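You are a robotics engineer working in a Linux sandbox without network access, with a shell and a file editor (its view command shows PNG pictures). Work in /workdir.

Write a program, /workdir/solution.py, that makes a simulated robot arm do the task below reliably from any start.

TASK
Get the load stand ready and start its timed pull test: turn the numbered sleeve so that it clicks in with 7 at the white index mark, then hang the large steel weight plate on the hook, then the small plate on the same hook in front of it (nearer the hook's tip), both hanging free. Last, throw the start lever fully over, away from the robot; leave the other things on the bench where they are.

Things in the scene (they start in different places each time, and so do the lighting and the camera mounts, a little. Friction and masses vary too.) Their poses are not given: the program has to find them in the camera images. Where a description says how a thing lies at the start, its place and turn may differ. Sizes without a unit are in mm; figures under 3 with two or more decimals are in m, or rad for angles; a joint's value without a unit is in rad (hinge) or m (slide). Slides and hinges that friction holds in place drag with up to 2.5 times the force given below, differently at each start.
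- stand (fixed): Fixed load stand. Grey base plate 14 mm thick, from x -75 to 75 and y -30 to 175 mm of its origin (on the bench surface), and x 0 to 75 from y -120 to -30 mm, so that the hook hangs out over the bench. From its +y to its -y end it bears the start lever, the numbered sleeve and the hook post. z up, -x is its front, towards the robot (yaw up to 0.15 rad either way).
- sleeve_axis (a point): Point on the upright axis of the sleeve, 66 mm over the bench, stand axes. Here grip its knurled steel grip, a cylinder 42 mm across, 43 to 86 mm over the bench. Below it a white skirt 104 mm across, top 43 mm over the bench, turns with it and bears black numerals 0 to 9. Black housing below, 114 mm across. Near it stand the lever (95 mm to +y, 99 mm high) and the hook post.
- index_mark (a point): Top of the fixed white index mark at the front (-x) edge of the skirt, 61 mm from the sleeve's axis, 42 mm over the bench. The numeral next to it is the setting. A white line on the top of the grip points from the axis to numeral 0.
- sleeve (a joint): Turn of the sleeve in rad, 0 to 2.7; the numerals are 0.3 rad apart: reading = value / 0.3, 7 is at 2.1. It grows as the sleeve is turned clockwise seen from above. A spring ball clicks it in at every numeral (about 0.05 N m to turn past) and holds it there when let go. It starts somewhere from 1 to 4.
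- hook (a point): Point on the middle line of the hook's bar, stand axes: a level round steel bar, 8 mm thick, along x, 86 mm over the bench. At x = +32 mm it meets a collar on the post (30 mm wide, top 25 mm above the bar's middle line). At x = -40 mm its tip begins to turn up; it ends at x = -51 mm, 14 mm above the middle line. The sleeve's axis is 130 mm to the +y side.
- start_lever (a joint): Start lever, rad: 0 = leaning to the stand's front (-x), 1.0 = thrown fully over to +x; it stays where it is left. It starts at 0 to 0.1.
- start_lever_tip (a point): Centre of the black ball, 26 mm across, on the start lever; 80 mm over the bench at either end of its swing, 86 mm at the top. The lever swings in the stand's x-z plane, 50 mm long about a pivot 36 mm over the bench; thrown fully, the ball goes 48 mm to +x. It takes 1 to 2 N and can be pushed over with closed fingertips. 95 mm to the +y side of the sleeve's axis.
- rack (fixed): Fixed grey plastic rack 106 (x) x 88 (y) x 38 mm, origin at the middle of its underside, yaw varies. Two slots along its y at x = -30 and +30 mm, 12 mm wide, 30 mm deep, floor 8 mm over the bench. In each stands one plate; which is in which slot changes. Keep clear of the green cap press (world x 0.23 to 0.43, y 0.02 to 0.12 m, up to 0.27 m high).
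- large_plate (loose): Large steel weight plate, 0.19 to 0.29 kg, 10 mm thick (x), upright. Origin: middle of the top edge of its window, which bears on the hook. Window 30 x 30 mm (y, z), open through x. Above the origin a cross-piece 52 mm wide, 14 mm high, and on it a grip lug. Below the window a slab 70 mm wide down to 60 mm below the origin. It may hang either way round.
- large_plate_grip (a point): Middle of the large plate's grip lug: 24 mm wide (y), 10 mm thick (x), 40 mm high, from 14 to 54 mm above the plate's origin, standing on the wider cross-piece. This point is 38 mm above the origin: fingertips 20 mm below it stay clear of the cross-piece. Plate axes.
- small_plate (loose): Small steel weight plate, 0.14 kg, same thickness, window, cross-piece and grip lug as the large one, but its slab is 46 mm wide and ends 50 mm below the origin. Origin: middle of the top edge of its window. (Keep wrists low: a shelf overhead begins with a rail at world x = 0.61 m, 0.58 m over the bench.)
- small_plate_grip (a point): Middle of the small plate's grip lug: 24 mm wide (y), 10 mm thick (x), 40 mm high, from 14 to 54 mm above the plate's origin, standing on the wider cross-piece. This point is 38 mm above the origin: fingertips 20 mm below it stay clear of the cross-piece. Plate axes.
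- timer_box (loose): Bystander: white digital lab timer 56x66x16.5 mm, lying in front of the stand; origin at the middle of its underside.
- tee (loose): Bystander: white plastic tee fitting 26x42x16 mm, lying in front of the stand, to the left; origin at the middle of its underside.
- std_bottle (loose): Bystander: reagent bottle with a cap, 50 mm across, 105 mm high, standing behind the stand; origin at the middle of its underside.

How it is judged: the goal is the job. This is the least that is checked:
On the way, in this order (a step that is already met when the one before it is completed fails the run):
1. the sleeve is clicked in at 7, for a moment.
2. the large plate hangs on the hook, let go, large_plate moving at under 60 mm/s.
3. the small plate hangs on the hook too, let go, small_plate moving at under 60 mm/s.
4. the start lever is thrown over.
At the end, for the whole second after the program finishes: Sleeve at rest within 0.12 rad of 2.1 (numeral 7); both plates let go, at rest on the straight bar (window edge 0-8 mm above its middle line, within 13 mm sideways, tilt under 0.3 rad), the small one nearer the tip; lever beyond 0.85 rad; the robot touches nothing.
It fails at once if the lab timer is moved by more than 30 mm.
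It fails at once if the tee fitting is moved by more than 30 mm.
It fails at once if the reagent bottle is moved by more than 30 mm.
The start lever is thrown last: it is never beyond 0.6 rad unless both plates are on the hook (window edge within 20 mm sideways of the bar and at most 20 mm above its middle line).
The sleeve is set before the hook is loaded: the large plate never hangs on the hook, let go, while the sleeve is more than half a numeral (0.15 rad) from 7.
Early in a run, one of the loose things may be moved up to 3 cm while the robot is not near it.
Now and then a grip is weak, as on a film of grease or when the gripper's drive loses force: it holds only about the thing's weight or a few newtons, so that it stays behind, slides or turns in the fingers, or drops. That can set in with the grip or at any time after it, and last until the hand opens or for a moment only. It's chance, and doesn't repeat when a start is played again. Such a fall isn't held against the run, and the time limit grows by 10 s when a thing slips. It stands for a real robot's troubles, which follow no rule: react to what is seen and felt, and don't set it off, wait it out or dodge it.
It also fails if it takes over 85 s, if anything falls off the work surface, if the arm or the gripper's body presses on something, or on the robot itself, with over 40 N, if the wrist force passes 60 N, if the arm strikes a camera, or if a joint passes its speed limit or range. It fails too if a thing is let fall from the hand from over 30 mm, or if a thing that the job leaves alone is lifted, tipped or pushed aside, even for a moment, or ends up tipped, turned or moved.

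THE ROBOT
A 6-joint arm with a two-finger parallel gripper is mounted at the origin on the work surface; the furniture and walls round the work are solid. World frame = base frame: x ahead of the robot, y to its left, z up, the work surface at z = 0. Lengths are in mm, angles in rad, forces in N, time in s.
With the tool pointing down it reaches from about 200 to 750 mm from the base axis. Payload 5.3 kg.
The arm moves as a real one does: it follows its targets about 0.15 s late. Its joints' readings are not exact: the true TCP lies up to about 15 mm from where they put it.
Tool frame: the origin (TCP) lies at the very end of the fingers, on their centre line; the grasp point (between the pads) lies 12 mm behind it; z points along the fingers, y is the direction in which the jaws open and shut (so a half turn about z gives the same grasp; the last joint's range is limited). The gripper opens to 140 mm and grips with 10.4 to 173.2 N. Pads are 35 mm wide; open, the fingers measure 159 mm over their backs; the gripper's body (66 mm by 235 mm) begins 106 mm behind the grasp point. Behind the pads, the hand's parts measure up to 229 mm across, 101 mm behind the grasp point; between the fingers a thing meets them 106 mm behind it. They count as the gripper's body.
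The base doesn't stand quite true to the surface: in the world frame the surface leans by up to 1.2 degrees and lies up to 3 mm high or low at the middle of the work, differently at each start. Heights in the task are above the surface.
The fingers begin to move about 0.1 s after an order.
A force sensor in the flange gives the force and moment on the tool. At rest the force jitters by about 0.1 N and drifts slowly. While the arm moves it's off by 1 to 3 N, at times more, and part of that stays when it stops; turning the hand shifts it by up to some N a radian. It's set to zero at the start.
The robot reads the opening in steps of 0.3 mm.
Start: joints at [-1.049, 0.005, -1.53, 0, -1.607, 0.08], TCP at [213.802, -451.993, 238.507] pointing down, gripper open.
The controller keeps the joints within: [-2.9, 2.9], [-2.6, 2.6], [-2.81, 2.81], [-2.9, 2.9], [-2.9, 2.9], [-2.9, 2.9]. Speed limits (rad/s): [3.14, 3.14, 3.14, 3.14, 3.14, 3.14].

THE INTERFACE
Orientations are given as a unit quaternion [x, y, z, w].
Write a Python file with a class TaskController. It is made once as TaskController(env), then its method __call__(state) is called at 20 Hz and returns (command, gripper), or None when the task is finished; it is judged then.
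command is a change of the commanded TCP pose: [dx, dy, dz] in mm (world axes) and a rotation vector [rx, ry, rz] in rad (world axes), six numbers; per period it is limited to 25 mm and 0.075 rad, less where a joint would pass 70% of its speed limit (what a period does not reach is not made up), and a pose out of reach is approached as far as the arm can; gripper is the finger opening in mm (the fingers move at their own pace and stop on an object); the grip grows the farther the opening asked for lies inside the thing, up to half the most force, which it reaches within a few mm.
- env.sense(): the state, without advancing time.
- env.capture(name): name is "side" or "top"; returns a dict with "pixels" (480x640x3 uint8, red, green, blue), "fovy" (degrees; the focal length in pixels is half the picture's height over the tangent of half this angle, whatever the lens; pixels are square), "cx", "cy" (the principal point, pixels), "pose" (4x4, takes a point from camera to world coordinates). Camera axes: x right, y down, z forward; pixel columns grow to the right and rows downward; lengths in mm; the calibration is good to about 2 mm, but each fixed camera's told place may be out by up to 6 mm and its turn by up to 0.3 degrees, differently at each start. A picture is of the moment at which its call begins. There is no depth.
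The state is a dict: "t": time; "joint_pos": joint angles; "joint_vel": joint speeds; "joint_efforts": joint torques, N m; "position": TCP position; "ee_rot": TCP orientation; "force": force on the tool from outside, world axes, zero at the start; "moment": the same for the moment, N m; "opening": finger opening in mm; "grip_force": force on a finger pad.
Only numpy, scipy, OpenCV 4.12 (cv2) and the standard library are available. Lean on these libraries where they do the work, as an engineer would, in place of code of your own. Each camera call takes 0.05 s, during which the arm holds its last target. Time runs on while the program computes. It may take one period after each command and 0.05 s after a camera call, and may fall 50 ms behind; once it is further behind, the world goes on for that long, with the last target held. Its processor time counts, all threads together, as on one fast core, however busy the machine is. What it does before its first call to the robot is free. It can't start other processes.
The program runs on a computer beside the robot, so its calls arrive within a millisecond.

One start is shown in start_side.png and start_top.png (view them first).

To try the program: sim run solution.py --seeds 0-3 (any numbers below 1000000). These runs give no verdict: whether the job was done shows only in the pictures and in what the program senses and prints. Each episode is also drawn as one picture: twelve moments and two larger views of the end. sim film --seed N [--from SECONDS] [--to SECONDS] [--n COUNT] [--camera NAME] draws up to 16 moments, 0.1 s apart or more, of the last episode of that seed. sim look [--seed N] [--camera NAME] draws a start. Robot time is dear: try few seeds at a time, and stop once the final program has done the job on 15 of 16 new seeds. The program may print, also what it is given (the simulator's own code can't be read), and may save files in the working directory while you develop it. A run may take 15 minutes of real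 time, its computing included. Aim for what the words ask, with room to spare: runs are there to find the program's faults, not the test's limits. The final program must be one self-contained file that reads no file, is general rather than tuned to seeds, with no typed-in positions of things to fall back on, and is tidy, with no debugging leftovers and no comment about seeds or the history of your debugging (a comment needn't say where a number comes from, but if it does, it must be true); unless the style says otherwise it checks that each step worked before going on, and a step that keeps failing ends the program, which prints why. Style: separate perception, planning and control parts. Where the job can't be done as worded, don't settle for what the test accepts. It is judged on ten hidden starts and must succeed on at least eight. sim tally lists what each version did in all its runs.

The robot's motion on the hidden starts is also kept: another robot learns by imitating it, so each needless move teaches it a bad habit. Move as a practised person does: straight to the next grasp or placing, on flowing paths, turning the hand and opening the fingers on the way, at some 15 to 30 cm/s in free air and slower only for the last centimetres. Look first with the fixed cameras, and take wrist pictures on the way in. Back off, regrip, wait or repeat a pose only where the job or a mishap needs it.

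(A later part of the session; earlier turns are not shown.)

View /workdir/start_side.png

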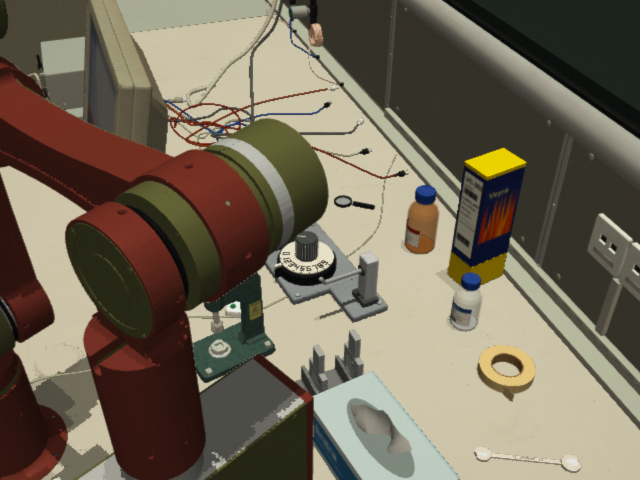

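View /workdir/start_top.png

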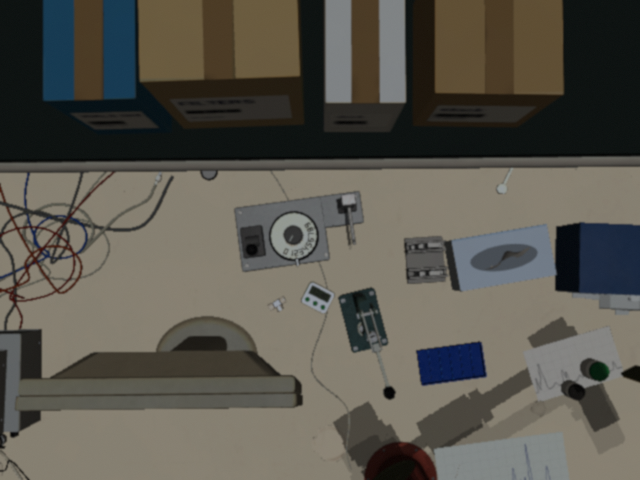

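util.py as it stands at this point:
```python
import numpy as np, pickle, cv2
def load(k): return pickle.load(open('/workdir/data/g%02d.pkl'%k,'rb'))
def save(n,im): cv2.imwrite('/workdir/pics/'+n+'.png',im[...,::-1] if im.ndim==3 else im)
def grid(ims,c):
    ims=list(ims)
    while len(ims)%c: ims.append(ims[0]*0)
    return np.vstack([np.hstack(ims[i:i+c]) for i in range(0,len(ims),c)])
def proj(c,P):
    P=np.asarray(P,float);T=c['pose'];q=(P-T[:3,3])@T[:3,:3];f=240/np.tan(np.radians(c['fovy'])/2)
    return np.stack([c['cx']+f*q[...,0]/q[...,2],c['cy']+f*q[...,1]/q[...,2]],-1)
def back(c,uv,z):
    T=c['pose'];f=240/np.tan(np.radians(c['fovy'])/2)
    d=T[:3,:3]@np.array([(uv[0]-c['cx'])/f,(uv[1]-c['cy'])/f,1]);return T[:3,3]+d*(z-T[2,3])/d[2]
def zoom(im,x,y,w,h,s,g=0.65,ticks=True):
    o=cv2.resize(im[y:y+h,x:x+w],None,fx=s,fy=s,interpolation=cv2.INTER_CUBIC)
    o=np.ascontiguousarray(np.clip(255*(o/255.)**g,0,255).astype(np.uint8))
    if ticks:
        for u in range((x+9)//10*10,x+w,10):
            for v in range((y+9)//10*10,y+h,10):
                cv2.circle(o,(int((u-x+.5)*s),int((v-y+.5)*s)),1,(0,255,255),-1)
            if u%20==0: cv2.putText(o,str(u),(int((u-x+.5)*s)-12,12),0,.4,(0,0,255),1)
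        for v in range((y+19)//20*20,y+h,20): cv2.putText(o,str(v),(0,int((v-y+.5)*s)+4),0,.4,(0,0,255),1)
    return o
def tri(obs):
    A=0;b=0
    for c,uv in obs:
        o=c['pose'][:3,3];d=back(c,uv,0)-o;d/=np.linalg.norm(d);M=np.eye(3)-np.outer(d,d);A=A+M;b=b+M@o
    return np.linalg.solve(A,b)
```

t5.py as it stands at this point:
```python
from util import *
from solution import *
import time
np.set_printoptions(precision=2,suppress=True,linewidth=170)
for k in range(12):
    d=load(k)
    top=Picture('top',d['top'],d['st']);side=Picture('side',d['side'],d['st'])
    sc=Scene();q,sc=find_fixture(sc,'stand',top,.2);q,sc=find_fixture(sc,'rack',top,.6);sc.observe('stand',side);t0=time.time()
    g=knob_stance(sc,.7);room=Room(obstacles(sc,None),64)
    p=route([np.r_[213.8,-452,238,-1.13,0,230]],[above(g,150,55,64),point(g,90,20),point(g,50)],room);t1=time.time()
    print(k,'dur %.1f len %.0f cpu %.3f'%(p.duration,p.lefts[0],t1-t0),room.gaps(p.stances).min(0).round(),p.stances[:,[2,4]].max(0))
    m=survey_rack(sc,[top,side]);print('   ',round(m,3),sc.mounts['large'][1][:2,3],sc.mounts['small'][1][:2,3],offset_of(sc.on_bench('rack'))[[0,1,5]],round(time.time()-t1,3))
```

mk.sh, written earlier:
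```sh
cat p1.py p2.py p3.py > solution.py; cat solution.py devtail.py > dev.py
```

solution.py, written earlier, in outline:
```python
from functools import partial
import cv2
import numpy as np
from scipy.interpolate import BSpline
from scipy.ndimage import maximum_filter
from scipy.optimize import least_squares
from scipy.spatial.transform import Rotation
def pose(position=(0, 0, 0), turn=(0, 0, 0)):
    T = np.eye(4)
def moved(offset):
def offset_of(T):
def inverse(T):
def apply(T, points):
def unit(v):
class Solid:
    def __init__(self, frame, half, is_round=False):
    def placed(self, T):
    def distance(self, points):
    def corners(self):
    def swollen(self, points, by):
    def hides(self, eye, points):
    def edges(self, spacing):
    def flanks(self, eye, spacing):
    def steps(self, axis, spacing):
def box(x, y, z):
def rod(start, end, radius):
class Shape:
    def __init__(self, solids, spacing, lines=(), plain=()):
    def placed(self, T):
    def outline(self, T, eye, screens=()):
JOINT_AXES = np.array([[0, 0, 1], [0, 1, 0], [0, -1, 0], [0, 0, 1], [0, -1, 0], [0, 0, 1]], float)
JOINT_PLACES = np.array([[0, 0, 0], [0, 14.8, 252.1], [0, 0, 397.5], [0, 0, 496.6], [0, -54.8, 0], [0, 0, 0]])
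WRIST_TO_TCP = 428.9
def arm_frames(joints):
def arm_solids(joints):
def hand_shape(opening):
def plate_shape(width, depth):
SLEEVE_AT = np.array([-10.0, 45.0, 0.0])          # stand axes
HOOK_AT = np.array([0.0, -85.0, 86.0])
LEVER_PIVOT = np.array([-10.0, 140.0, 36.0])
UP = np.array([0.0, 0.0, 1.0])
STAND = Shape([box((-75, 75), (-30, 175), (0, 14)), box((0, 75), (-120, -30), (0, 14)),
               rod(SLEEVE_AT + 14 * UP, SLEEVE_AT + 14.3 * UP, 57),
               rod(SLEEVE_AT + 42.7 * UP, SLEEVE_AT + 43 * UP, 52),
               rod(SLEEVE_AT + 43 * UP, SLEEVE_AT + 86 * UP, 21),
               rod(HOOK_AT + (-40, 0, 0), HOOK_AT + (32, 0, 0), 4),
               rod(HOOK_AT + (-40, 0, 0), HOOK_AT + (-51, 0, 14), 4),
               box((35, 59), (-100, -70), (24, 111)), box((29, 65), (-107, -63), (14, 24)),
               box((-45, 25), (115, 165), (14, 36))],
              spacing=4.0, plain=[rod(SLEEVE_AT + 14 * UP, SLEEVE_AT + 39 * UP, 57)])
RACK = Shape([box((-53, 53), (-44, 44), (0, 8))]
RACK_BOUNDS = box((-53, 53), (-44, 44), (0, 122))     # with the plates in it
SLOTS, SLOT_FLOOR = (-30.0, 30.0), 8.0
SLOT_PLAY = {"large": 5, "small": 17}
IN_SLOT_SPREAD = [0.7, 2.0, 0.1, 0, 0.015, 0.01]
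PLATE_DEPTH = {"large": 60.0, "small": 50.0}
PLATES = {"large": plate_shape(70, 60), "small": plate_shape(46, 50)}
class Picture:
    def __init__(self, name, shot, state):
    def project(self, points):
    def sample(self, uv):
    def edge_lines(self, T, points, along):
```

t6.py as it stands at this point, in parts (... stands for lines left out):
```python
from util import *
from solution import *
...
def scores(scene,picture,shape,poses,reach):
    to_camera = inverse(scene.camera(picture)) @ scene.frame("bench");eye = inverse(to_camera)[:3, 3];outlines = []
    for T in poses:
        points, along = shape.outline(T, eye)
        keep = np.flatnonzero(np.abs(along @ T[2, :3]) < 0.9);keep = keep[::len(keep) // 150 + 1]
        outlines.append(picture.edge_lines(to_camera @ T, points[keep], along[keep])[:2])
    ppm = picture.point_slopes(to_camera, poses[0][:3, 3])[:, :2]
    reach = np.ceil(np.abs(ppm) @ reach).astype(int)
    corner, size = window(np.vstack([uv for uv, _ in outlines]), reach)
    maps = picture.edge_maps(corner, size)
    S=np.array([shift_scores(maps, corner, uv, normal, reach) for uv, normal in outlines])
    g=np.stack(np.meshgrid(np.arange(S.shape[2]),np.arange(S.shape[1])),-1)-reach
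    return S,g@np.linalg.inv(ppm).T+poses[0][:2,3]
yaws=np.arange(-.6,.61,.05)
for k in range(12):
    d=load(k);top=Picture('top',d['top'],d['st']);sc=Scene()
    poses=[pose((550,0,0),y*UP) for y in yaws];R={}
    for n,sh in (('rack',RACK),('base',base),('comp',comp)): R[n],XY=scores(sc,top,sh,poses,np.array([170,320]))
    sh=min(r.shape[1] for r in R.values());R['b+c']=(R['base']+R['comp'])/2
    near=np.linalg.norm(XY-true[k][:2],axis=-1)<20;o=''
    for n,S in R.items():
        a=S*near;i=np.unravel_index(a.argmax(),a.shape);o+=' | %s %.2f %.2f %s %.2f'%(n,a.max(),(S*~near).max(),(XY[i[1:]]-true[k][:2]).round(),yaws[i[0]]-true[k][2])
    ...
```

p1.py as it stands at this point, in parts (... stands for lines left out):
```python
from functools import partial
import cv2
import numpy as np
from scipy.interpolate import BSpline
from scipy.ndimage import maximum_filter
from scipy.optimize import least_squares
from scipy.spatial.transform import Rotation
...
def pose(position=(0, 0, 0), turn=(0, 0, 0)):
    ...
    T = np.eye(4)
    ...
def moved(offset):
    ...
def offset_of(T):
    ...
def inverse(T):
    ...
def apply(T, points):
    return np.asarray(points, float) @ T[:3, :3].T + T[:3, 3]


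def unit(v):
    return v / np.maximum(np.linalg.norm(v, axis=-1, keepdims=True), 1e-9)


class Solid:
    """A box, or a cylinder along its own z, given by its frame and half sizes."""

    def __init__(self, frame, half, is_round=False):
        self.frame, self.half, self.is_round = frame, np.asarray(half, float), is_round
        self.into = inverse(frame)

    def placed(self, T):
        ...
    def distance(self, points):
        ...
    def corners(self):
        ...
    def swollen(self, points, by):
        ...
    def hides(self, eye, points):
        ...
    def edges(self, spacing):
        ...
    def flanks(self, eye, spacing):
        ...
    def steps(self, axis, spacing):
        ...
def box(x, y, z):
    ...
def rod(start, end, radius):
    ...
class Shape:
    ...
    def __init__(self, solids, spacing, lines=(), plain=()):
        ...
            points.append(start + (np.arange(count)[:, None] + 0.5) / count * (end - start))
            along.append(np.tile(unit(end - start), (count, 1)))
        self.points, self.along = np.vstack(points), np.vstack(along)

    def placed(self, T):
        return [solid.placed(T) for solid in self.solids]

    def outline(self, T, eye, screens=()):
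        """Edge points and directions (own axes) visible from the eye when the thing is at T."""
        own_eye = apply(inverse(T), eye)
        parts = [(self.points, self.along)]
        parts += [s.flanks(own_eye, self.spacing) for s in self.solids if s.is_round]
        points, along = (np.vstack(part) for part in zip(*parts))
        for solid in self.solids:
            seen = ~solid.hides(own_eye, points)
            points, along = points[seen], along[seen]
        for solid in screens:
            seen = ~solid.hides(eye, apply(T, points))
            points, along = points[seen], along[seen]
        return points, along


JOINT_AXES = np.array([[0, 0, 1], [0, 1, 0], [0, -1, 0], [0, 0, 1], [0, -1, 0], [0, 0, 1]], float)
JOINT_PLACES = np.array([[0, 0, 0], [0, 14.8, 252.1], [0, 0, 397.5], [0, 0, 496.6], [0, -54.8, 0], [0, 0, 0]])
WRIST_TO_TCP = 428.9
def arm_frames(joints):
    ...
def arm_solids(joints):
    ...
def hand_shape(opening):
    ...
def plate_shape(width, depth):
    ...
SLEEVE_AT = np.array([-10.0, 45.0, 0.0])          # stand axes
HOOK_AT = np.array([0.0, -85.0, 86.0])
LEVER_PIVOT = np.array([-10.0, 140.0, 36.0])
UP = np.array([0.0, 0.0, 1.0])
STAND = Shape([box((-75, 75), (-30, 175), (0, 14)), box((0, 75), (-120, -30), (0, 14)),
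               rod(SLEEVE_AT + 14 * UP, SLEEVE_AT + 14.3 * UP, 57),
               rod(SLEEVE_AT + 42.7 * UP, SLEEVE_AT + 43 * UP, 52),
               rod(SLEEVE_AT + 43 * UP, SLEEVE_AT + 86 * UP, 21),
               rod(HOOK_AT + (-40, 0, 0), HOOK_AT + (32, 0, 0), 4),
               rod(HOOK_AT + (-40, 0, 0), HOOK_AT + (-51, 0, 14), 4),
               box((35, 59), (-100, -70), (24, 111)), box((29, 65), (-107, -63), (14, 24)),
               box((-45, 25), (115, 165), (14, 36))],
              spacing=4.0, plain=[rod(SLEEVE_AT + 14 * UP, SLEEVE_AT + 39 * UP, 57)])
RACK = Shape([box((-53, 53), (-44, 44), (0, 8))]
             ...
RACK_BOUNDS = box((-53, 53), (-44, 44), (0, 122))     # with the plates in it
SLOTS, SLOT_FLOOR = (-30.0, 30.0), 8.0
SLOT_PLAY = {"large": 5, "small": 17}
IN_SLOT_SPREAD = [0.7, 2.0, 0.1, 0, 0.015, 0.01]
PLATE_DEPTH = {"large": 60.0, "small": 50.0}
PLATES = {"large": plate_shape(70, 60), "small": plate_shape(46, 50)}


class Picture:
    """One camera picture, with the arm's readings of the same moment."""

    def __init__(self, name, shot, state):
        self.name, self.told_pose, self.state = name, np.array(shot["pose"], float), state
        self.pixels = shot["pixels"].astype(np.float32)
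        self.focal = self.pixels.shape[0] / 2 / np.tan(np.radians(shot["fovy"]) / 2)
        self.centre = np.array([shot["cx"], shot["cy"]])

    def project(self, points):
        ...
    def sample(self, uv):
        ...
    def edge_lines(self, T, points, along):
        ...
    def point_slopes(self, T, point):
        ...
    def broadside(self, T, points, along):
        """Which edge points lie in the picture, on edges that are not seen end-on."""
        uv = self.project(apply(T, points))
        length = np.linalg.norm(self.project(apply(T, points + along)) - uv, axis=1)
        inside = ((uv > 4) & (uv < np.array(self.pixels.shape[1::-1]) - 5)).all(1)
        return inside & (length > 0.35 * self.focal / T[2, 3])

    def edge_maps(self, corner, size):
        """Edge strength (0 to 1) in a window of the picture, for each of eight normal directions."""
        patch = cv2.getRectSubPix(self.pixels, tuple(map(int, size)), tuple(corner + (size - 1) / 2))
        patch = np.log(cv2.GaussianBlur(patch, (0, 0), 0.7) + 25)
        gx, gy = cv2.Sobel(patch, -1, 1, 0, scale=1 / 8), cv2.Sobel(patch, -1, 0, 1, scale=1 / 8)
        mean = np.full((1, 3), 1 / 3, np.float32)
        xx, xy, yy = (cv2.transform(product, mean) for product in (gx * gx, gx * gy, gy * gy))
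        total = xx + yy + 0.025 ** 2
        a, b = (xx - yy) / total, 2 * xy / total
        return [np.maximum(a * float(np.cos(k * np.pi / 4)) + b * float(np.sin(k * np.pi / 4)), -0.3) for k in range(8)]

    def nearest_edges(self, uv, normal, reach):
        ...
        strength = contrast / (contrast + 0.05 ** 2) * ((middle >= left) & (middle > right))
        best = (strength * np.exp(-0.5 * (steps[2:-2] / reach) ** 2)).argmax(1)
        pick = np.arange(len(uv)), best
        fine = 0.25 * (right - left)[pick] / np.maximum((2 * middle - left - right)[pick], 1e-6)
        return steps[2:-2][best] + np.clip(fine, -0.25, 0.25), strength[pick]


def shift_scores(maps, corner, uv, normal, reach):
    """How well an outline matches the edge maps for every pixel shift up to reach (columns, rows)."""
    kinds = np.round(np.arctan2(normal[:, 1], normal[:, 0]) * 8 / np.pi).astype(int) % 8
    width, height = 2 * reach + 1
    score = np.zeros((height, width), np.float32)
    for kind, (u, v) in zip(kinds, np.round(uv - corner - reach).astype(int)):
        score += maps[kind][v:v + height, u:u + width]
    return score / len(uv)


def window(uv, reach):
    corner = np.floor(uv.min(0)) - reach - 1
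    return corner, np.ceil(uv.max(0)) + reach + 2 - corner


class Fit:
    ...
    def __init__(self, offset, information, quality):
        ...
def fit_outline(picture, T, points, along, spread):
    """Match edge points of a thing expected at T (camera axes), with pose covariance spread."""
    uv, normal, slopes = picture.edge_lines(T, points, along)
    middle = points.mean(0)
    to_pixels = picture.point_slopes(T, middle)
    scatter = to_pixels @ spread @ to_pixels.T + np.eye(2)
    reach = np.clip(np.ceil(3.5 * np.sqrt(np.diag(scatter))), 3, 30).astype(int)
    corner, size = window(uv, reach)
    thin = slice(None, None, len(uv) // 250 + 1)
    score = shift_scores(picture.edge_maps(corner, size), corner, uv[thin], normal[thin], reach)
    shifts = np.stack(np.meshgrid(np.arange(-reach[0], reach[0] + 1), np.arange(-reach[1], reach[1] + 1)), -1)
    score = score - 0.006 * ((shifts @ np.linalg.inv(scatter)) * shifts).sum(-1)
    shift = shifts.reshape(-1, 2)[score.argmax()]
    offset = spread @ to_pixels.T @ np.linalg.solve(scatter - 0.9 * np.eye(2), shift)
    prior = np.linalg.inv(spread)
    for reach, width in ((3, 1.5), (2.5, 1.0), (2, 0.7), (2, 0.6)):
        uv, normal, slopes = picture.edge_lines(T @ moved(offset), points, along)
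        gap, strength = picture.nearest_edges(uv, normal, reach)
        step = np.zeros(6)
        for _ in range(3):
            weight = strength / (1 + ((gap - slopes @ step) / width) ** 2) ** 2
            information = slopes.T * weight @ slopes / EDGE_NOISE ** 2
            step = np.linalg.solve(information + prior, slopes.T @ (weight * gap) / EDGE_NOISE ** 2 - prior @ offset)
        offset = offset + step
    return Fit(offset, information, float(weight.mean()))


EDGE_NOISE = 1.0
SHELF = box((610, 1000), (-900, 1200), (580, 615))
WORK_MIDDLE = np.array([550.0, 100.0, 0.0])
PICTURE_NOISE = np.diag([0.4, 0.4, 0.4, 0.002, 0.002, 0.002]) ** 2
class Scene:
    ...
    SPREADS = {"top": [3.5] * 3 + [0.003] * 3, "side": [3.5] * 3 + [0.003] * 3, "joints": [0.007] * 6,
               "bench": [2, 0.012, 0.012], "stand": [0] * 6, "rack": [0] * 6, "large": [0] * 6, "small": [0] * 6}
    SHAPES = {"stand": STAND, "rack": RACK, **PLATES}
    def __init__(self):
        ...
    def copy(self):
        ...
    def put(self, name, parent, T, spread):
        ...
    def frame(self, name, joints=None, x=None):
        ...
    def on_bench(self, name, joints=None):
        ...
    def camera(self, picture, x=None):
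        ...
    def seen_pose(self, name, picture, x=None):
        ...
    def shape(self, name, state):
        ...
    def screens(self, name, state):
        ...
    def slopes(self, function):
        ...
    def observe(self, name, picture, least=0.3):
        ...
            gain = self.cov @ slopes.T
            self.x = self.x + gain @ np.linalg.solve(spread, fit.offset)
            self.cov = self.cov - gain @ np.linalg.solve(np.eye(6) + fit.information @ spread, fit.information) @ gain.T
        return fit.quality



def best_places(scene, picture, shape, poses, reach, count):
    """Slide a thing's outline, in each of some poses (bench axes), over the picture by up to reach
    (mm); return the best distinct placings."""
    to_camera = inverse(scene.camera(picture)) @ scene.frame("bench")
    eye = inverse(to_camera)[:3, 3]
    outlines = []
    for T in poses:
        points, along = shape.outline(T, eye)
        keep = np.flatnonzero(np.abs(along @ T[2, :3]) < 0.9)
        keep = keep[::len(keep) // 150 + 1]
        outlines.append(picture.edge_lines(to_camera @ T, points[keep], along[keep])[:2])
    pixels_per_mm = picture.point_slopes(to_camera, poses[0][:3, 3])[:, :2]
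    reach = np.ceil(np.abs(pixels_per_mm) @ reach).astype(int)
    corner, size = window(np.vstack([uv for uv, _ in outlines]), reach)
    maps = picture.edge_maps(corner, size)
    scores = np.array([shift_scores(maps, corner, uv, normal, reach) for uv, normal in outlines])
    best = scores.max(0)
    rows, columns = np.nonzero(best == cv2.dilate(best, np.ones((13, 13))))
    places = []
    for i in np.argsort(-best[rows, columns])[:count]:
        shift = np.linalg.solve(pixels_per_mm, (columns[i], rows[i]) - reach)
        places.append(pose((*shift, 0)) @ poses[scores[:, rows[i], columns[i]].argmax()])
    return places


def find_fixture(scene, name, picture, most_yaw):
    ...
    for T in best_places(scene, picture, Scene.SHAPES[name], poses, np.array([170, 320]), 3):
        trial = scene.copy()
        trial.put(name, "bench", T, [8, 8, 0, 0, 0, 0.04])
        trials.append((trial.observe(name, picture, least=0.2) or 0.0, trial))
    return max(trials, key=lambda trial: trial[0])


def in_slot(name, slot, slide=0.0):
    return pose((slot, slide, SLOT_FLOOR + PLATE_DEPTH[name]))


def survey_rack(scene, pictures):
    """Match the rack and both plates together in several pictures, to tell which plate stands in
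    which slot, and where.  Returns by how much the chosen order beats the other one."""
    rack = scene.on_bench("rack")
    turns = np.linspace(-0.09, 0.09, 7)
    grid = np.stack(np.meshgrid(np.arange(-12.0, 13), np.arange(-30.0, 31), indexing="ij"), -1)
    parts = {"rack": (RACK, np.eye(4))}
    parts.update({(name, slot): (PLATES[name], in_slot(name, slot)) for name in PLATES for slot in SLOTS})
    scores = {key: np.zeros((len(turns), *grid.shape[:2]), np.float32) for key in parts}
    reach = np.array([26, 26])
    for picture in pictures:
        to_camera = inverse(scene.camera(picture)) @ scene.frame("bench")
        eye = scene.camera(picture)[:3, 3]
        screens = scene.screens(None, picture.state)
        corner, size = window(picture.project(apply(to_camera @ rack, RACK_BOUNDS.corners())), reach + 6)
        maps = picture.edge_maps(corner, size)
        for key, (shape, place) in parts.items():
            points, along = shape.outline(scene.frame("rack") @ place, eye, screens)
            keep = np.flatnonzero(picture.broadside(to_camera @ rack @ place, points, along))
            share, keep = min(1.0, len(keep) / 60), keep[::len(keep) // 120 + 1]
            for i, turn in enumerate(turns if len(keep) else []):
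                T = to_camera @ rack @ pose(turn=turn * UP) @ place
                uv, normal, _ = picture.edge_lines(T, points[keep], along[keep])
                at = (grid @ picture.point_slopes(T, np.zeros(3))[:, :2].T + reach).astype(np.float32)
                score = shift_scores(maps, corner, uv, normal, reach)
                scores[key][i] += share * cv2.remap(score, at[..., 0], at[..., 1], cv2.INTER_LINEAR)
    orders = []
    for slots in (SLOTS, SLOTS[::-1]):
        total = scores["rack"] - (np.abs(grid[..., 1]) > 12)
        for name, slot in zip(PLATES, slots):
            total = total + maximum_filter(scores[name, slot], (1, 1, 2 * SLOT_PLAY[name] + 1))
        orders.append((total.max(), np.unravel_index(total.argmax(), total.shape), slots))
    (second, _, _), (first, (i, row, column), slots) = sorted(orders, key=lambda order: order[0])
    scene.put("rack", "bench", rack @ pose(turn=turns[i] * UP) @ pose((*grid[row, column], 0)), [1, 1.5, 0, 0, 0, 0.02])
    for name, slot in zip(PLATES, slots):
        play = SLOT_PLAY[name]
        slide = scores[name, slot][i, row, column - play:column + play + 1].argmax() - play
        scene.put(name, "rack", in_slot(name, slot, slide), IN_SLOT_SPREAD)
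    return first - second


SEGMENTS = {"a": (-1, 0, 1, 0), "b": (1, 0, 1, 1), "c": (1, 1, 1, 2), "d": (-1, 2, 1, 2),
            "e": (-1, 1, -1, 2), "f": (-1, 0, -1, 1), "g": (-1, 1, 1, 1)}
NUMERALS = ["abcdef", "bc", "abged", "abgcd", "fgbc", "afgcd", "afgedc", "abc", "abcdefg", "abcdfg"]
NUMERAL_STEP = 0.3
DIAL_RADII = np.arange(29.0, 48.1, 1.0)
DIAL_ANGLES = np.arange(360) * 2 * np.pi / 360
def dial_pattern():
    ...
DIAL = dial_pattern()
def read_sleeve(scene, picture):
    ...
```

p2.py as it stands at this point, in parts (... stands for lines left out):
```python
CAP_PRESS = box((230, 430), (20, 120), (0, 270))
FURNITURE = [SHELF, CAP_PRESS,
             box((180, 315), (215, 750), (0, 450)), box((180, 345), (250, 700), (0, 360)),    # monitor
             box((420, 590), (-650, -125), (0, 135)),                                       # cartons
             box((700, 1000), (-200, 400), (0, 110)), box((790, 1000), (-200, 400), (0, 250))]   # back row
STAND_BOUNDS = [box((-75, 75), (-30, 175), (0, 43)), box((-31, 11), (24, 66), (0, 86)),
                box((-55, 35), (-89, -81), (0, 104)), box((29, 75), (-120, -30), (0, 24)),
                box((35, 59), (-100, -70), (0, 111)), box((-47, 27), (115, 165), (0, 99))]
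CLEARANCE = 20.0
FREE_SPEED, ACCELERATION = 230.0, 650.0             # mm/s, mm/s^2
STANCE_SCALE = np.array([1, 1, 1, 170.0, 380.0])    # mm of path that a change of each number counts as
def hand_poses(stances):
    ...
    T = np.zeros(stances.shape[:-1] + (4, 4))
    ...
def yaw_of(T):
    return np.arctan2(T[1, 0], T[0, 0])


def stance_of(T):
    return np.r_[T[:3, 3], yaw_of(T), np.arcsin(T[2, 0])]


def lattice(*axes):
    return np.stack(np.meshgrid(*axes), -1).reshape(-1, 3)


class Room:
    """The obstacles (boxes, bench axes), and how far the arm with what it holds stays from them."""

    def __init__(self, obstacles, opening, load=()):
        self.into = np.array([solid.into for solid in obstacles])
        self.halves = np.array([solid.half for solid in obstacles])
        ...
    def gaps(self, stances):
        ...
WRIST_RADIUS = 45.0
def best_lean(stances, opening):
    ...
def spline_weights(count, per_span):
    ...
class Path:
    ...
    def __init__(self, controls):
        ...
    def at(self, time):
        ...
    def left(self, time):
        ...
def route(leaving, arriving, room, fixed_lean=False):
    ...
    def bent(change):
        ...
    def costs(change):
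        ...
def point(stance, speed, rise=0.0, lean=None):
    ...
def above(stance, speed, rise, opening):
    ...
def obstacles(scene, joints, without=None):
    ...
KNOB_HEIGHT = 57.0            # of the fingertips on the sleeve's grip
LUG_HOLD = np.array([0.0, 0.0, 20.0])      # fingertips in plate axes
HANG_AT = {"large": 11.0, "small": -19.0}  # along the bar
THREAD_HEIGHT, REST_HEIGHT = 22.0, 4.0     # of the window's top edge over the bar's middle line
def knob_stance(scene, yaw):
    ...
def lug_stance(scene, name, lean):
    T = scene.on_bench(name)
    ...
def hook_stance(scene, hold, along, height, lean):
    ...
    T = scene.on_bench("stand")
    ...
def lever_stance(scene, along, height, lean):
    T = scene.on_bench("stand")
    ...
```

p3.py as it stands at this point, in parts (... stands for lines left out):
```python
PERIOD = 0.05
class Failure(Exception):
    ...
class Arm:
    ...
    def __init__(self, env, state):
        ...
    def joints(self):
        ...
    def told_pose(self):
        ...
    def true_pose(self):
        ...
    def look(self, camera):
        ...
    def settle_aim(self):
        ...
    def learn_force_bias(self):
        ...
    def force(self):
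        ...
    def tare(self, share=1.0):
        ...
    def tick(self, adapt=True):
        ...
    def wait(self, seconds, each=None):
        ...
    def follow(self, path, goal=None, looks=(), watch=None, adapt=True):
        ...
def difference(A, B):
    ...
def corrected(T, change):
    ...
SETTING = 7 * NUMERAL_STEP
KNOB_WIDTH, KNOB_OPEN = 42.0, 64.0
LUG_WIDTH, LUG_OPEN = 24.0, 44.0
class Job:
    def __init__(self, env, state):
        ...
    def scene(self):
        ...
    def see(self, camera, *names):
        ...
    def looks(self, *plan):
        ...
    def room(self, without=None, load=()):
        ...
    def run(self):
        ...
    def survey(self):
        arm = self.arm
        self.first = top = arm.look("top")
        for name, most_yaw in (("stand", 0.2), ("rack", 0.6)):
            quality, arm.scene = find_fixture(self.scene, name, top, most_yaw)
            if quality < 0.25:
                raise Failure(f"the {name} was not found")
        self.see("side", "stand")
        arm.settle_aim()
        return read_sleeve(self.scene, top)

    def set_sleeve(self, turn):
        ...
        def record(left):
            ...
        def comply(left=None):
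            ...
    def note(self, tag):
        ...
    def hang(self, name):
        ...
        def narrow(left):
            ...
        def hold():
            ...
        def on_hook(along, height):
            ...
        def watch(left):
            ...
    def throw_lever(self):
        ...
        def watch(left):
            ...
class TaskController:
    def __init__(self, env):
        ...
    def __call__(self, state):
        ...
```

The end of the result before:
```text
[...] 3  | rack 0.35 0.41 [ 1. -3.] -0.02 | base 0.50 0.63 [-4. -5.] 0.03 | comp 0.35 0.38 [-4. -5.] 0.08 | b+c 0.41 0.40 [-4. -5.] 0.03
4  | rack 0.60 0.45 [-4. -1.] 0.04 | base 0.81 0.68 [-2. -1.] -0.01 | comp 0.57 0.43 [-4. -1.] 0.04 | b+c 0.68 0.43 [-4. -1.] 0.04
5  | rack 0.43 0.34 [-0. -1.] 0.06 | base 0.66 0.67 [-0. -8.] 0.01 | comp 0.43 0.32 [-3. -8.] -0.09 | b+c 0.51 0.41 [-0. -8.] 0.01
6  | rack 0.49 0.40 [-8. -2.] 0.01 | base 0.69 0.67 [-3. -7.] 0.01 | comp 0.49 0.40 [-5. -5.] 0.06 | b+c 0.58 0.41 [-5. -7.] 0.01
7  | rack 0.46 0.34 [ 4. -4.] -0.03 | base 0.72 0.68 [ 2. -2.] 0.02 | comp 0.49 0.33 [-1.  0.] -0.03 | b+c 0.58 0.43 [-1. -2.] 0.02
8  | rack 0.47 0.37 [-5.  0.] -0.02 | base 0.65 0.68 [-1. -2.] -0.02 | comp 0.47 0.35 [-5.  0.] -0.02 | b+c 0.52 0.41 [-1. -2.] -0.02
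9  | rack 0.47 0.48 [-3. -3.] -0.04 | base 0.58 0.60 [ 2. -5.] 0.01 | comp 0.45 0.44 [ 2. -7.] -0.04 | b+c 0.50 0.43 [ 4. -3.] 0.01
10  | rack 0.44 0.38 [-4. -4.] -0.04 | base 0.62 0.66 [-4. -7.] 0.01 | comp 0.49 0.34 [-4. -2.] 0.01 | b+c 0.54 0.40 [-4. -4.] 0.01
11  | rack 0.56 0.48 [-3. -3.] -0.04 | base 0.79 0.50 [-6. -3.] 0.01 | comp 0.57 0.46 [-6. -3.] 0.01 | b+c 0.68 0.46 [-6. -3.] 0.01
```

```bash
cd /workdir; cat >> t6.py <<'E'
print()
def region(scene,picture,poses,reach):
    to_camera = inverse(scene.camera(picture)) @ scene.frame("bench")
    P=lattice(np.arange(-60,61,8),np.arange(-52,53,8),[8]);ins=(np.abs(P[:,0])<50)&(np.abs(P[:,1])<42)&((np.abs(P[:,0])>38)|(np.abs(P[:,0])<16));ring=(np.abs(P[:,0])>58)|(np.abs(P[:,1])>50)
    uvs=[picture.project(apply(to_camera@T,P)) for T in poses]
    ppm = picture.point_slopes(to_camera, poses[0][:3, 3])[:, :2]
    reach = np.ceil(np.abs(ppm) @ reach).astype(int)
    corner, size = window(np.vstack(uvs), reach)
    patch = np.log(cv2.getRectSubPix(picture.pixels, tuple(map(int, size)), tuple(corner + (size - 1) / 2))+10)
    dd=patch-np.median(patch.reshape(-1,3),0);m=dd.mean(2,keepdims=True);e=((dd-m)**2).sum(2)/.05**2+m[...,0]**2/.2**2
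    f=(e/(e+1)).astype(np.float32);F.append(cv2.resize(f,(700,400)))
    n=np.tile([1.,0],(len(P),1))
    return np.array([shift_scores([f],corner,uv[ins],n[ins],reach)-shift_scores([f],corner,uv[ring],n[ring],reach) for uv in uvs])
F=[]
for k in range(12):
    d=load(k);top=Picture('top',d['top'],d['st']);sc=Scene()
    poses=[pose((550,0,0),y*UP) for y in yaws];R={}
    for n,sh in (('base',base),('comp',comp),('rack',RACK)): R[n],XY=scores(sc,top,sh,poses,np.array([170,320]))
    G=region(sc,top,poses,np.array([170,320]))
    R={'reg':G,'r+g':R['rack']+.5*G,'c+g':R['comp']+.5*G,'all':(R['base']+R['comp'])/2+.4*G}
    near=np.linalg.norm(XY-true[k][:2],axis=-1)<20;o=''
    for n,S in R.items():
        a=S*near;i=np.unravel_index(a.argmax(),a.shape);o+=' | %s %.2f %.2f %s %.2f'%(n,a.max(),(S*~near).max(),(XY[i[1:]]-true[k][:2]).round(),yaws[i[0]]-true[k][2])
    print(k,o,XY[np.unravel_index((S*~near).argmax(),S.shape)[1:]].round())
save('a',(grid(F,3)*255).astype(np.uint8))
E
python3 t6.py | tail -12
```

View /workdir/pics/a.png

```text
0  | reg 0.75 0.74 [ 1. -3.] 0.01 | r+g 0.81 0.57 [ 1. -3.] 0.06 | c+g 0.79 0.60 [-1. -8.] 0.01 | all 0.86 0.67 [-1. -8.] 0.01 [379.  87.]
1  | reg 0.89 0.76 [-3. -3.] 0.06 | r+g 0.90 0.62 [-8.  2.] 0.01 | c+g 0.88 0.64 [-3. -0.] 0.01 | all 0.93 0.71 [-3. -0.] 0.01 [375.  92.]
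2  | reg 0.75 0.75 [ 1. -6.] 0.00 | r+g 0.98 0.71 [-1. -1.] 0.00 | c+g 0.99 0.70 [-4. -1.] 0.00 | all 0.92 0.72 [-4. -1.] 0.00 [379.  86.]
3  | reg 0.75 0.70 [-4. -8.] 0.08 | r+g 0.71 0.57 [ 1. -3.] -0.02 | c+g 0.72 0.54 [-4. -5.] 0.08 | all 0.70 0.67 [-4. -5.] 0.03 [378.  81.]
4  | reg 0.85 0.75 [ 0. -4.] 0.04 | r+g 1.01 0.70 [-4. -1.] 0.04 | c+g 0.98 0.64 [-4. -1.] 0.04 | all 1.01 0.73 [-4. -1.] 0.04 [371.  88.]
5  | reg 0.61 0.77 [-5.  2.] -0.04 | r+g 0.72 0.57 [-0.  2.] 0.01 | c+g 0.69 0.58 [-2. -1.] 0.01 | all 0.73 0.71 [-2. -1.] 0.01 [374.  87.]
6  | reg 0.76 0.76 [-3. -4.] 0.11 | r+g 0.83 0.62 [-8. -5.] 0.01 | c+g 0.86 0.64 [-5. -5.] 0.06 | all 0.87 0.71 [-5. -7.] 0.01 [372.  81.]
7  | reg 0.77 0.76 [ 4. -4.] 0.02 | r+g 0.84 0.57 [ 4. -4.] -0.03 | c+g 0.85 0.60 [-1.  0.] -0.03 | all 0.87 0.72 [ 2. -2.] 0.02 [379.  87.]
8  | reg 0.75 0.76 [ 2. -3.] -0.02 | r+g 0.84 0.59 [-5. -2.] -0.02 | c+g 0.83 0.60 [-5.  0.] -0.02 | all 0.82 0.71 [-1. -2.] -0.02 [372.  82.]
9  | reg 0.65 0.64 [ 2. -5.] -0.04 | r+g 0.77 0.60 [-3. -3.] -0.04 | c+g 0.77 0.61 [ 2. -5.] -0.04 | all 0.76 0.64 [ 4. -3.] 0.01 [601. 250.]
10  | reg 0.79 0.75 [-4. -4.] 0.06 | r+g 0.83 0.59 [-4. -4.] 0.01 | c+g 0.88 0.58 [-4. -2.] 0.01 | all 0.86 0.68 [-4. -4.] 0.01 [376.  89.]
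11  | reg 0.60 0.66 [-6. -5.] -0.04 | r+g 0.86 0.68 [-3. -3.] -0.04 | c+g 0.86 0.66 [-6. -3.] 0.01 | all 0.91 0.62 [-6. -3.] 0.01 [500. -66.]
```

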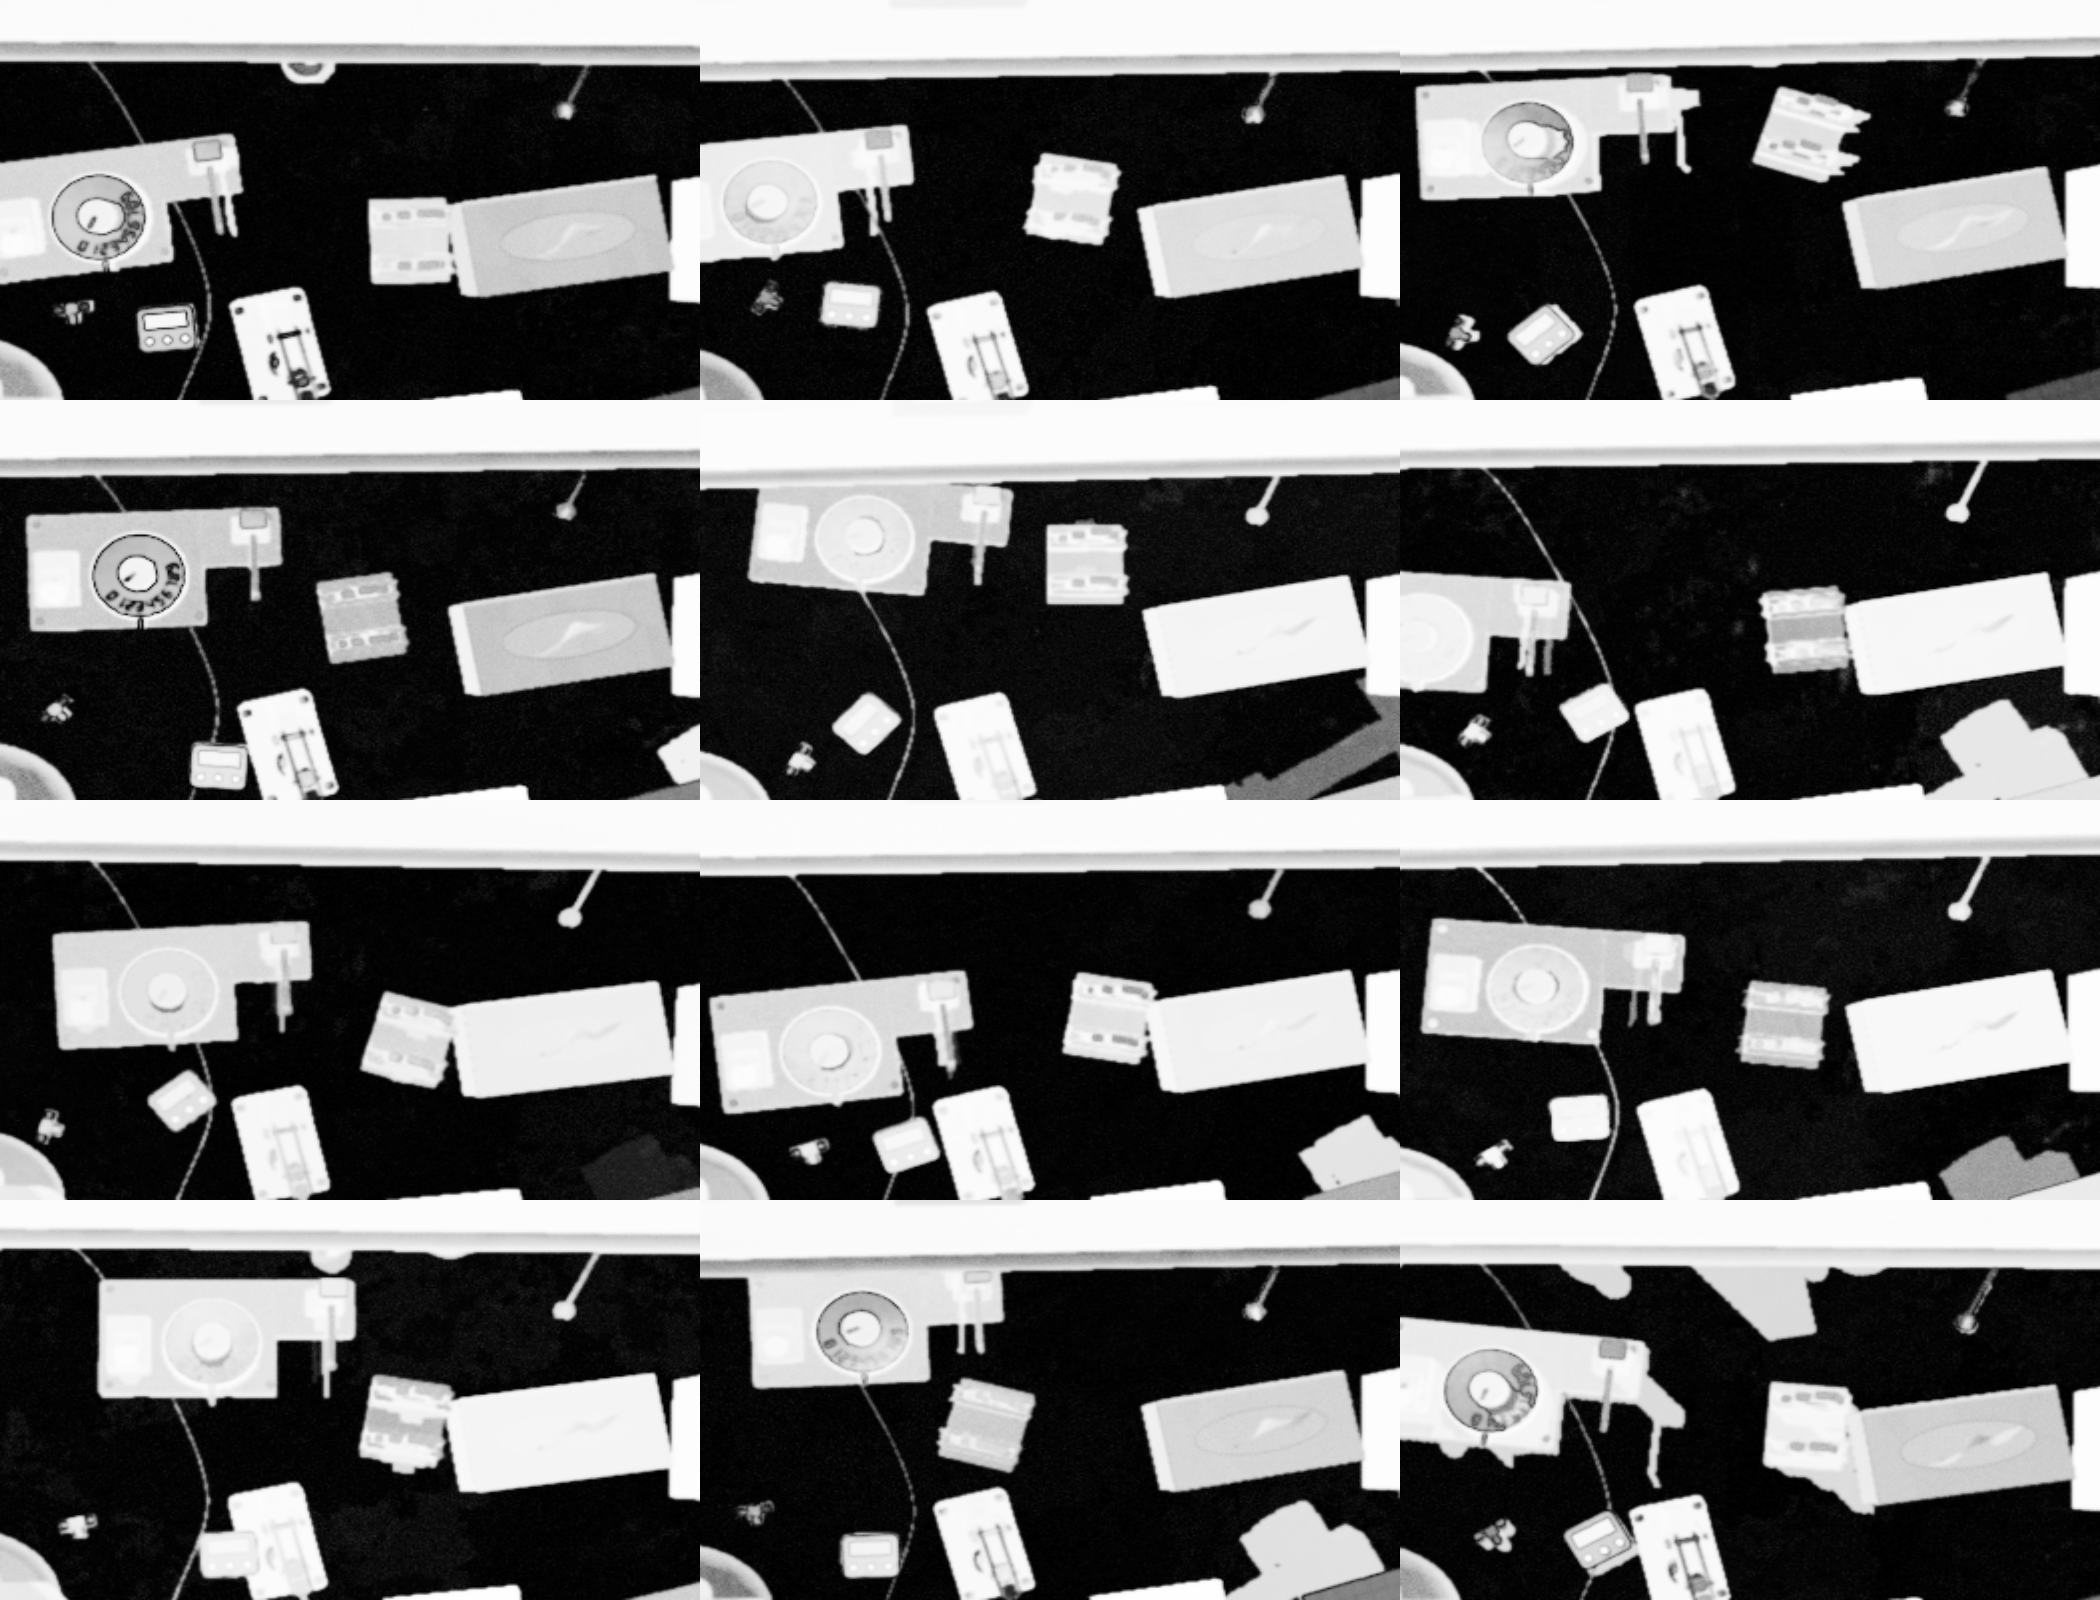

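```bash
cd /workdir; python3 - <<'E'
s=open('p1.py').read()
a=s.index('def best_places');b=s.index('def in_slot')
s=s[:a]+'''def search_bench(scene, picture, shape, poses, reach, taken=()):
    """Slide a thing, in each of some poses (bench axes), over a picture from above by up to reach (mm),
    but not onto the taken solids.  Its edges must match, and its footprint must stand out from the
    bare bench round it.  Returns the best score and pose."""
    to_camera = inverse(scene.camera(picture)) @ scene.frame("bench")
    eye = inverse(to_camera)[:3, 3]
    inside, around = shape.footprint(poses[0])
    outlines, prints = [], []
    for T in poses:
        points, along = shape.outline(T, eye)
        keep = np.flatnonzero(np.abs(along @ T[2, :3]) < 0.9)
        keep = keep[::len(keep) // 150 + 1]
        outlines.append(picture.edge_lines(to_camera @ T, points[keep], along[keep])[:2])
        prints.append([picture.project(apply(to_camera @ T, part)) for part in (inside, around)])
    middle = poses[0][:3, 3]
    pixels_per_mm = picture.point_slopes(to_camera, middle)[:, :2]
    reach = np.ceil(np.abs(pixels_per_mm) @ reach).astype(int)
    corner, size = window(np.vstack([uv for uv, _ in outlines] + [uv for _, uv in prints]), reach)
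    maps, filled = picture.edge_maps(corner, size), picture.off_colour(corner, size)
    scores = np.array([edge_scores(maps, corner, *outline, reach)
                       + 0.5 * (shift_scores(filled, corner, full, reach) - shift_scores(filled, corner, bare, reach))
                       for outline, (full, bare) in zip(outlines, prints)])
    shifts = shifts_within(reach) @ np.linalg.inv(pixels_per_mm).T @ np.eye(2, 3)
    for solid in taken:
        scores[:, solid.distance(middle + shifts) < 20] = 0
    best, row, column = np.unravel_index(scores.argmax(), scores.shape)
    return scores.max(), pose(shifts[row, column]) @ poses[best]


def find_fixture(scene, picture, shape, most_yaw, taken):
    """Search the whole work area for the stand or the rack."""
    poses = [pose(WORK_MIDDLE, yaw * UP) for yaw in np.arange(-most_yaw, most_yaw + 0.01, 0.05)]
    return search_bench(scene, picture, shape, poses, np.array([170, 320]), taken)


'''+s[b:]
a=s.index('def shift_scores');b=s.index('def window')
s=s[:a]+'''def shifts_within(reach):
    return np.stack(np.meshgrid(np.arange(-reach[0], reach[0] + 1), np.arange(-reach[1], reach[1] + 1)), -1)


def shift_scores(maps, corner, uv, reach):
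    """Mean of a map (or of one map per point) at some pixels, for every shift of them up to reach."""
    width, height = 2 * reach + 1
    score = np.zeros((height, width), np.float32)
    maps = maps if isinstance(maps, list) else [maps] * len(uv)
    for values, (u, v) in zip(maps, np.round(uv - corner - reach).astype(int)):
        score += values[v:v + height, u:u + width]
    return score / len(uv)


def edge_scores(maps, corner, uv, normal, reach):
    """How well an outline matches the edge maps, for every shift of it up to reach."""
    kinds = np.round(np.arctan2(normal[:, 1], normal[:, 0]) * 8 / np.pi).astype(int) % 8
    return shift_scores([maps[kind] for kind in kinds], corner, uv, reach)


'''+s[b:]
s=s.replace("score = shift_scores(picture.edge_maps","score = edge_scores(picture.edge_maps").replace("score = shift_scores(maps, corner, uv, normal, reach)","score = edge_scores(maps, corner, uv, normal, reach)")
s=s.replace("    shifts = np.stack(np.meshgrid(np.arange(-reach[0], reach[0] + 1), np.arange(-reach[1], reach[1] + 1)), -1)\n    score = score","    shifts = shifts_within(reach)\n    score = score")
s=s.replace('''    def edge_maps(self, corner, size):''','''    def patch(self, corner, size):
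        return cv2.getRectSubPix(self.pixels, tuple(map(int, size)), tuple(corner + (size - 1) / 2))

    def off_colour(self, corner, size):
        """How far (0 to 1) each pixel of a window differs from the commonest colour there, the bench's."""
        patch = np.log(self.patch(corner, size) + 10)
        gap = patch - np.median(patch[::3, ::3].reshape(-1, 3), 0)
        shade = gap.mean(2, keepdims=True)
        square = np.square((gap - shade) / 0.05).sum(2) + np.square(shade[..., 0] / 0.2)
        return square / (square + 1)

    def edge_maps(self, corner, size):''')
s=s.replace('''        patch = cv2.getRectSubPix(self.pixels, tuple(map(int, size)), tuple(corner + (size - 1) / 2))
        patch = np.log(cv2.GaussianBlur(patch, (0, 0), 0.7) + 25)''','''        patch = np.log(cv2.GaussianBlur(self.patch(corner, size), (0, 0), 0.7) + 25)''')
s=s.replace('''    def outline(self''','''    def footprint(self, T):
        """Points (own axes) inside the thing, and just round it, a little above the bench when it is at T."""
        span = np.arange(-200, 201, 3.0)
        points = apply(inverse(T), lattice(span + T[0, 3], span + T[1, 3], [5]))
        gap = np.min([solid.distance(points) for solid in self.solids], 0)
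        parts = points[gap < -2], points[(gap > 4) & (gap < 9)]
        return [part[np.linspace(0, len(part) - 1, 70).astype(int)] for part in parts]

    def outline(self''')
s=s.replace('''class Solid:''','''def lattice(*axes):
    return np.stack(np.meshgrid(*axes), -1).reshape(-1, 3)


class Solid:''')
s=s.replace('''

class Picture:''','''
LOADED_RACK = Shape(RACK.solids + [solid.placed(pose((slot, 0, 63))) for slot in SLOTS
                                   for solid in PLATES["small"].solids[:2]], spacing=3.0)


class Picture:''')
open('p1.py','w').write(s)
s=open('p2.py').read()
s=s.replace('''def lattice(*axes):
    return np.stack(np.meshgrid(*axes), -1).reshape(-1, 3)


''','')
open('p2.py','w').write(s)
s=open('p3.py').read()
a=s.index('        for name, most_yaw in');b=s.index('        self.see("side", "stand")')
s=s[:a]+'''        score, T = find_fixture(self.scene, top, STAND, 0.2, [CAP_PRESS])
        self.scene.put("stand", "bench", T, [8, 8, 0, 0, 0, 0.04])
        if (self.scene.observe("stand", top) or 0) < 0.3:
            raise Failure("the stand was not found")
        score, T = find_fixture(self.scene, top, LOADED_RACK, 0.6, [CAP_PRESS, *STAND.placed(self.scene.on_bench("stand"))[:2]])
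        if score < 0.5:
            raise Failure("the rack was not found")
        self.scene.put("rack", "bench", T, [5, 5, 0, 0, 0, 0.05])
'''+s[b:]
open('p3.py','w').write(s)
E
sh mk.sh; cat > t5.py <<'E'
from util import *
from solution import *
import time
np.set_printoptions(precision=2,suppress=True,linewidth=170)
for k in range(12):
    d=load(k);t0=time.time()
    top=Picture('top',d['top'],d['st']);side=Picture('side',d['side'],d['st'])
    sc=Scene();s,T=find_fixture(sc,top,STAND,.2,[CAP_PRESS]);sc.put("stand", "bench", T, [8, 8, 0, 0, 0, 0.04]);q=sc.observe('stand',top)
    s2,T2=find_fixture(sc, top, LOADED_RACK, 0.6, [CAP_PRESS, *STAND.placed(sc.on_bench("stand"))[:2]]);sc.put("rack", "bench", T2, [5, 5, 0, 0, 0, 0.05]);sc.observe('stand',side);t1=time.time()
    m=survey_rack(sc,[top,side]);print(k,np.array([s,q,s2,t1-t0]),offset_of(T)[[0,1,5]]-offset_of(sc.on_bench('stand'))[[0,1,5]],offset_of(T2)[[0,1,5]]-offset_of(sc.on_bench('rack'))[[0,1,5]],round(m,3),sc.mounts['large'][1][:2,3],sc.mounts['small'][1][:2,3],offset_of(sc.on_bench('rack'))[[0,1,5]])
E
python3 t5.py && sim run dev.py --seeds 1
```

```text
0 [1.07 0.6  0.76 0.22] [ 1.14 -0.16  0.01] [ 0.16 -4.    0.06] 0.121 [30. -2.] [-30.  -4.] [495.19 -63.27   0.04]
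1 [1.12 0.62 0.84 0.21] [-3.57  4.65  0.01] [-6.08  0.21  0.  ] 0.282 [30. -4.] [-30.  -4.] [556.04 -24.33  -0.2 ]
2 [1.06 0.57 0.9  0.21] [ 0.41 -4.17  0.02] [-2.52 -4.43 -0.03] 0.21 [-30.   2.] [30. -1.] [636.71 -62.13  -0.32]
3 [1.09 0.64 0.71 0.21] [-2.25 -3.55  0.02] [-5.24 -5.79  0.06] 0.369 [-30.  -1.] [30.  0.] [528.19  -7.83   0.14]
4 [0.94 0.6  0.97 0.22] [-5.04 -0.97 -0.02] [-7.04 -1.86 -0.03] 0.29 [30.  0.] [-30.   0.] [600.72 -42.51  -0.02]
5 [1.14 0.64 0.73 0.21] [-2.05  0.68 -0.02] [-0.65 -5.06  0.03] 0.105 [30. -3.] [-30.  -7.] [509.8  -58.01   0.07]
6 [1.16 0.6  0.81 0.21] [-3.2  -5.26  0.02] [-3.17 -7.41  0.03] 0.225 [30. -3.] [-30.  -3.] [503.3  -59.64  -0.28]
7 [1.15 0.66 0.82 0.21] [-0.77 -4.38 -0.  ] [0. 0. 0.] 0.107 [30.  0.] [-30.   4.] [522.38 -64.62  -0.1 ]
8 [1.18 0.63 0.8  0.21] [-2.6   0.86  0.  ] [-4.96  0.65  0.03] 0.011 [-30.   0.] [30. -1.] [518.51 -36.77  -0.13]
9 [1.2  0.53 0.76 0.21] [ 1.19 -5.26 -0.01] [ 1.33 -3.35  0.06] 0.227 [-30.  -5.] [30. -1.] [522.15 -55.14  -0.21]
10 [1.   0.62 0.81 0.22] [-1.44 -4.65 -0.02] [ 0.    0.   -0.03] 0.116 [30.  5.] [-30.   2.] [518.74  77.46  -0.32]
11 [0.99 0.56 0.8  0.21] [-6.89 -2.4  -0.01] [-6.36 -8.75 -0.06] 0.294 [30. -4.] [-30.  -1.] [523.55 -58.87  -0.04]
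seed 1: ran (26.74 s, 0.34 s of it while the program computed)
  peaks (forces smoothed over 0.04 s; joint_speed as a share of its limit): {'wrist_N': 20.77, 'joint_speed': 0.35}
  printed:
    knob0 t=6.2 [ -0.1   -0.45 -11.3 ] F [-0.97  0.83  1.33] grip 36.0 41.3 39.5 give [0. 0. 0.]
    knob1 t=7.8 [ -0.65  -0.74 -11.49] F [ 1.49 -7.78 19.19] grip 67.6 41.0 39.5 give [ 0.58 -3.69  0.  ]
    sleeve 1.2042771838760873 2.059488517353309
    margin 0.21685123
    [0.40602268297230465, 0.5219605472066455, 0.40511276830176546]
    [0.4208605472198652, 0.6057429468375779, 0.5821674652003662]
    lug t=11.5 [ -11.43 -308.91   88.68] F [-0.04 -0.42  0.49] grip 86.6 23.4 18.0 give [0. 0. 0.]
    seat t=15.5 [13.5   0.36 23.76] F [-0.47 -0.25  9.09] grip 86.6 23.4 18.0 give [0. 0. 0.]
    large None lean 0.11999999999999983 hold [ 0.17 -0.02 19.61]
    hung [0.5876560481496002]
    lug t=18.6 [ -69.41 -291.68   78.57] F [-0.9   0.12  1.63] grip 86.4 23.4 18.0 give [0. 0. 0.]
    seat t=21.9 [-16.52   0.38  23.67] F [-0.9   0.5  15.05] grip 86.4 23.4 18.0 give [0. 0. 0.]
    small None lean 0.03999999999999987 hold [-0.18 -0.01 18.86]
    hung [0.43976023160869526]
    lever stop
    lever t=24.6 [-58.69 141.46  65.38] F [-8.83 -4.52  6.95] grip 4.8 6.1 6.0 give [0. 0. 0.]
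    LOG r26494_539 stand [567.93 270.21   0.09] rack [554.43 -31.75  -0.19]
seed 1 drawn, picture: /workdir/pics/film_14_1.png
1 run
```

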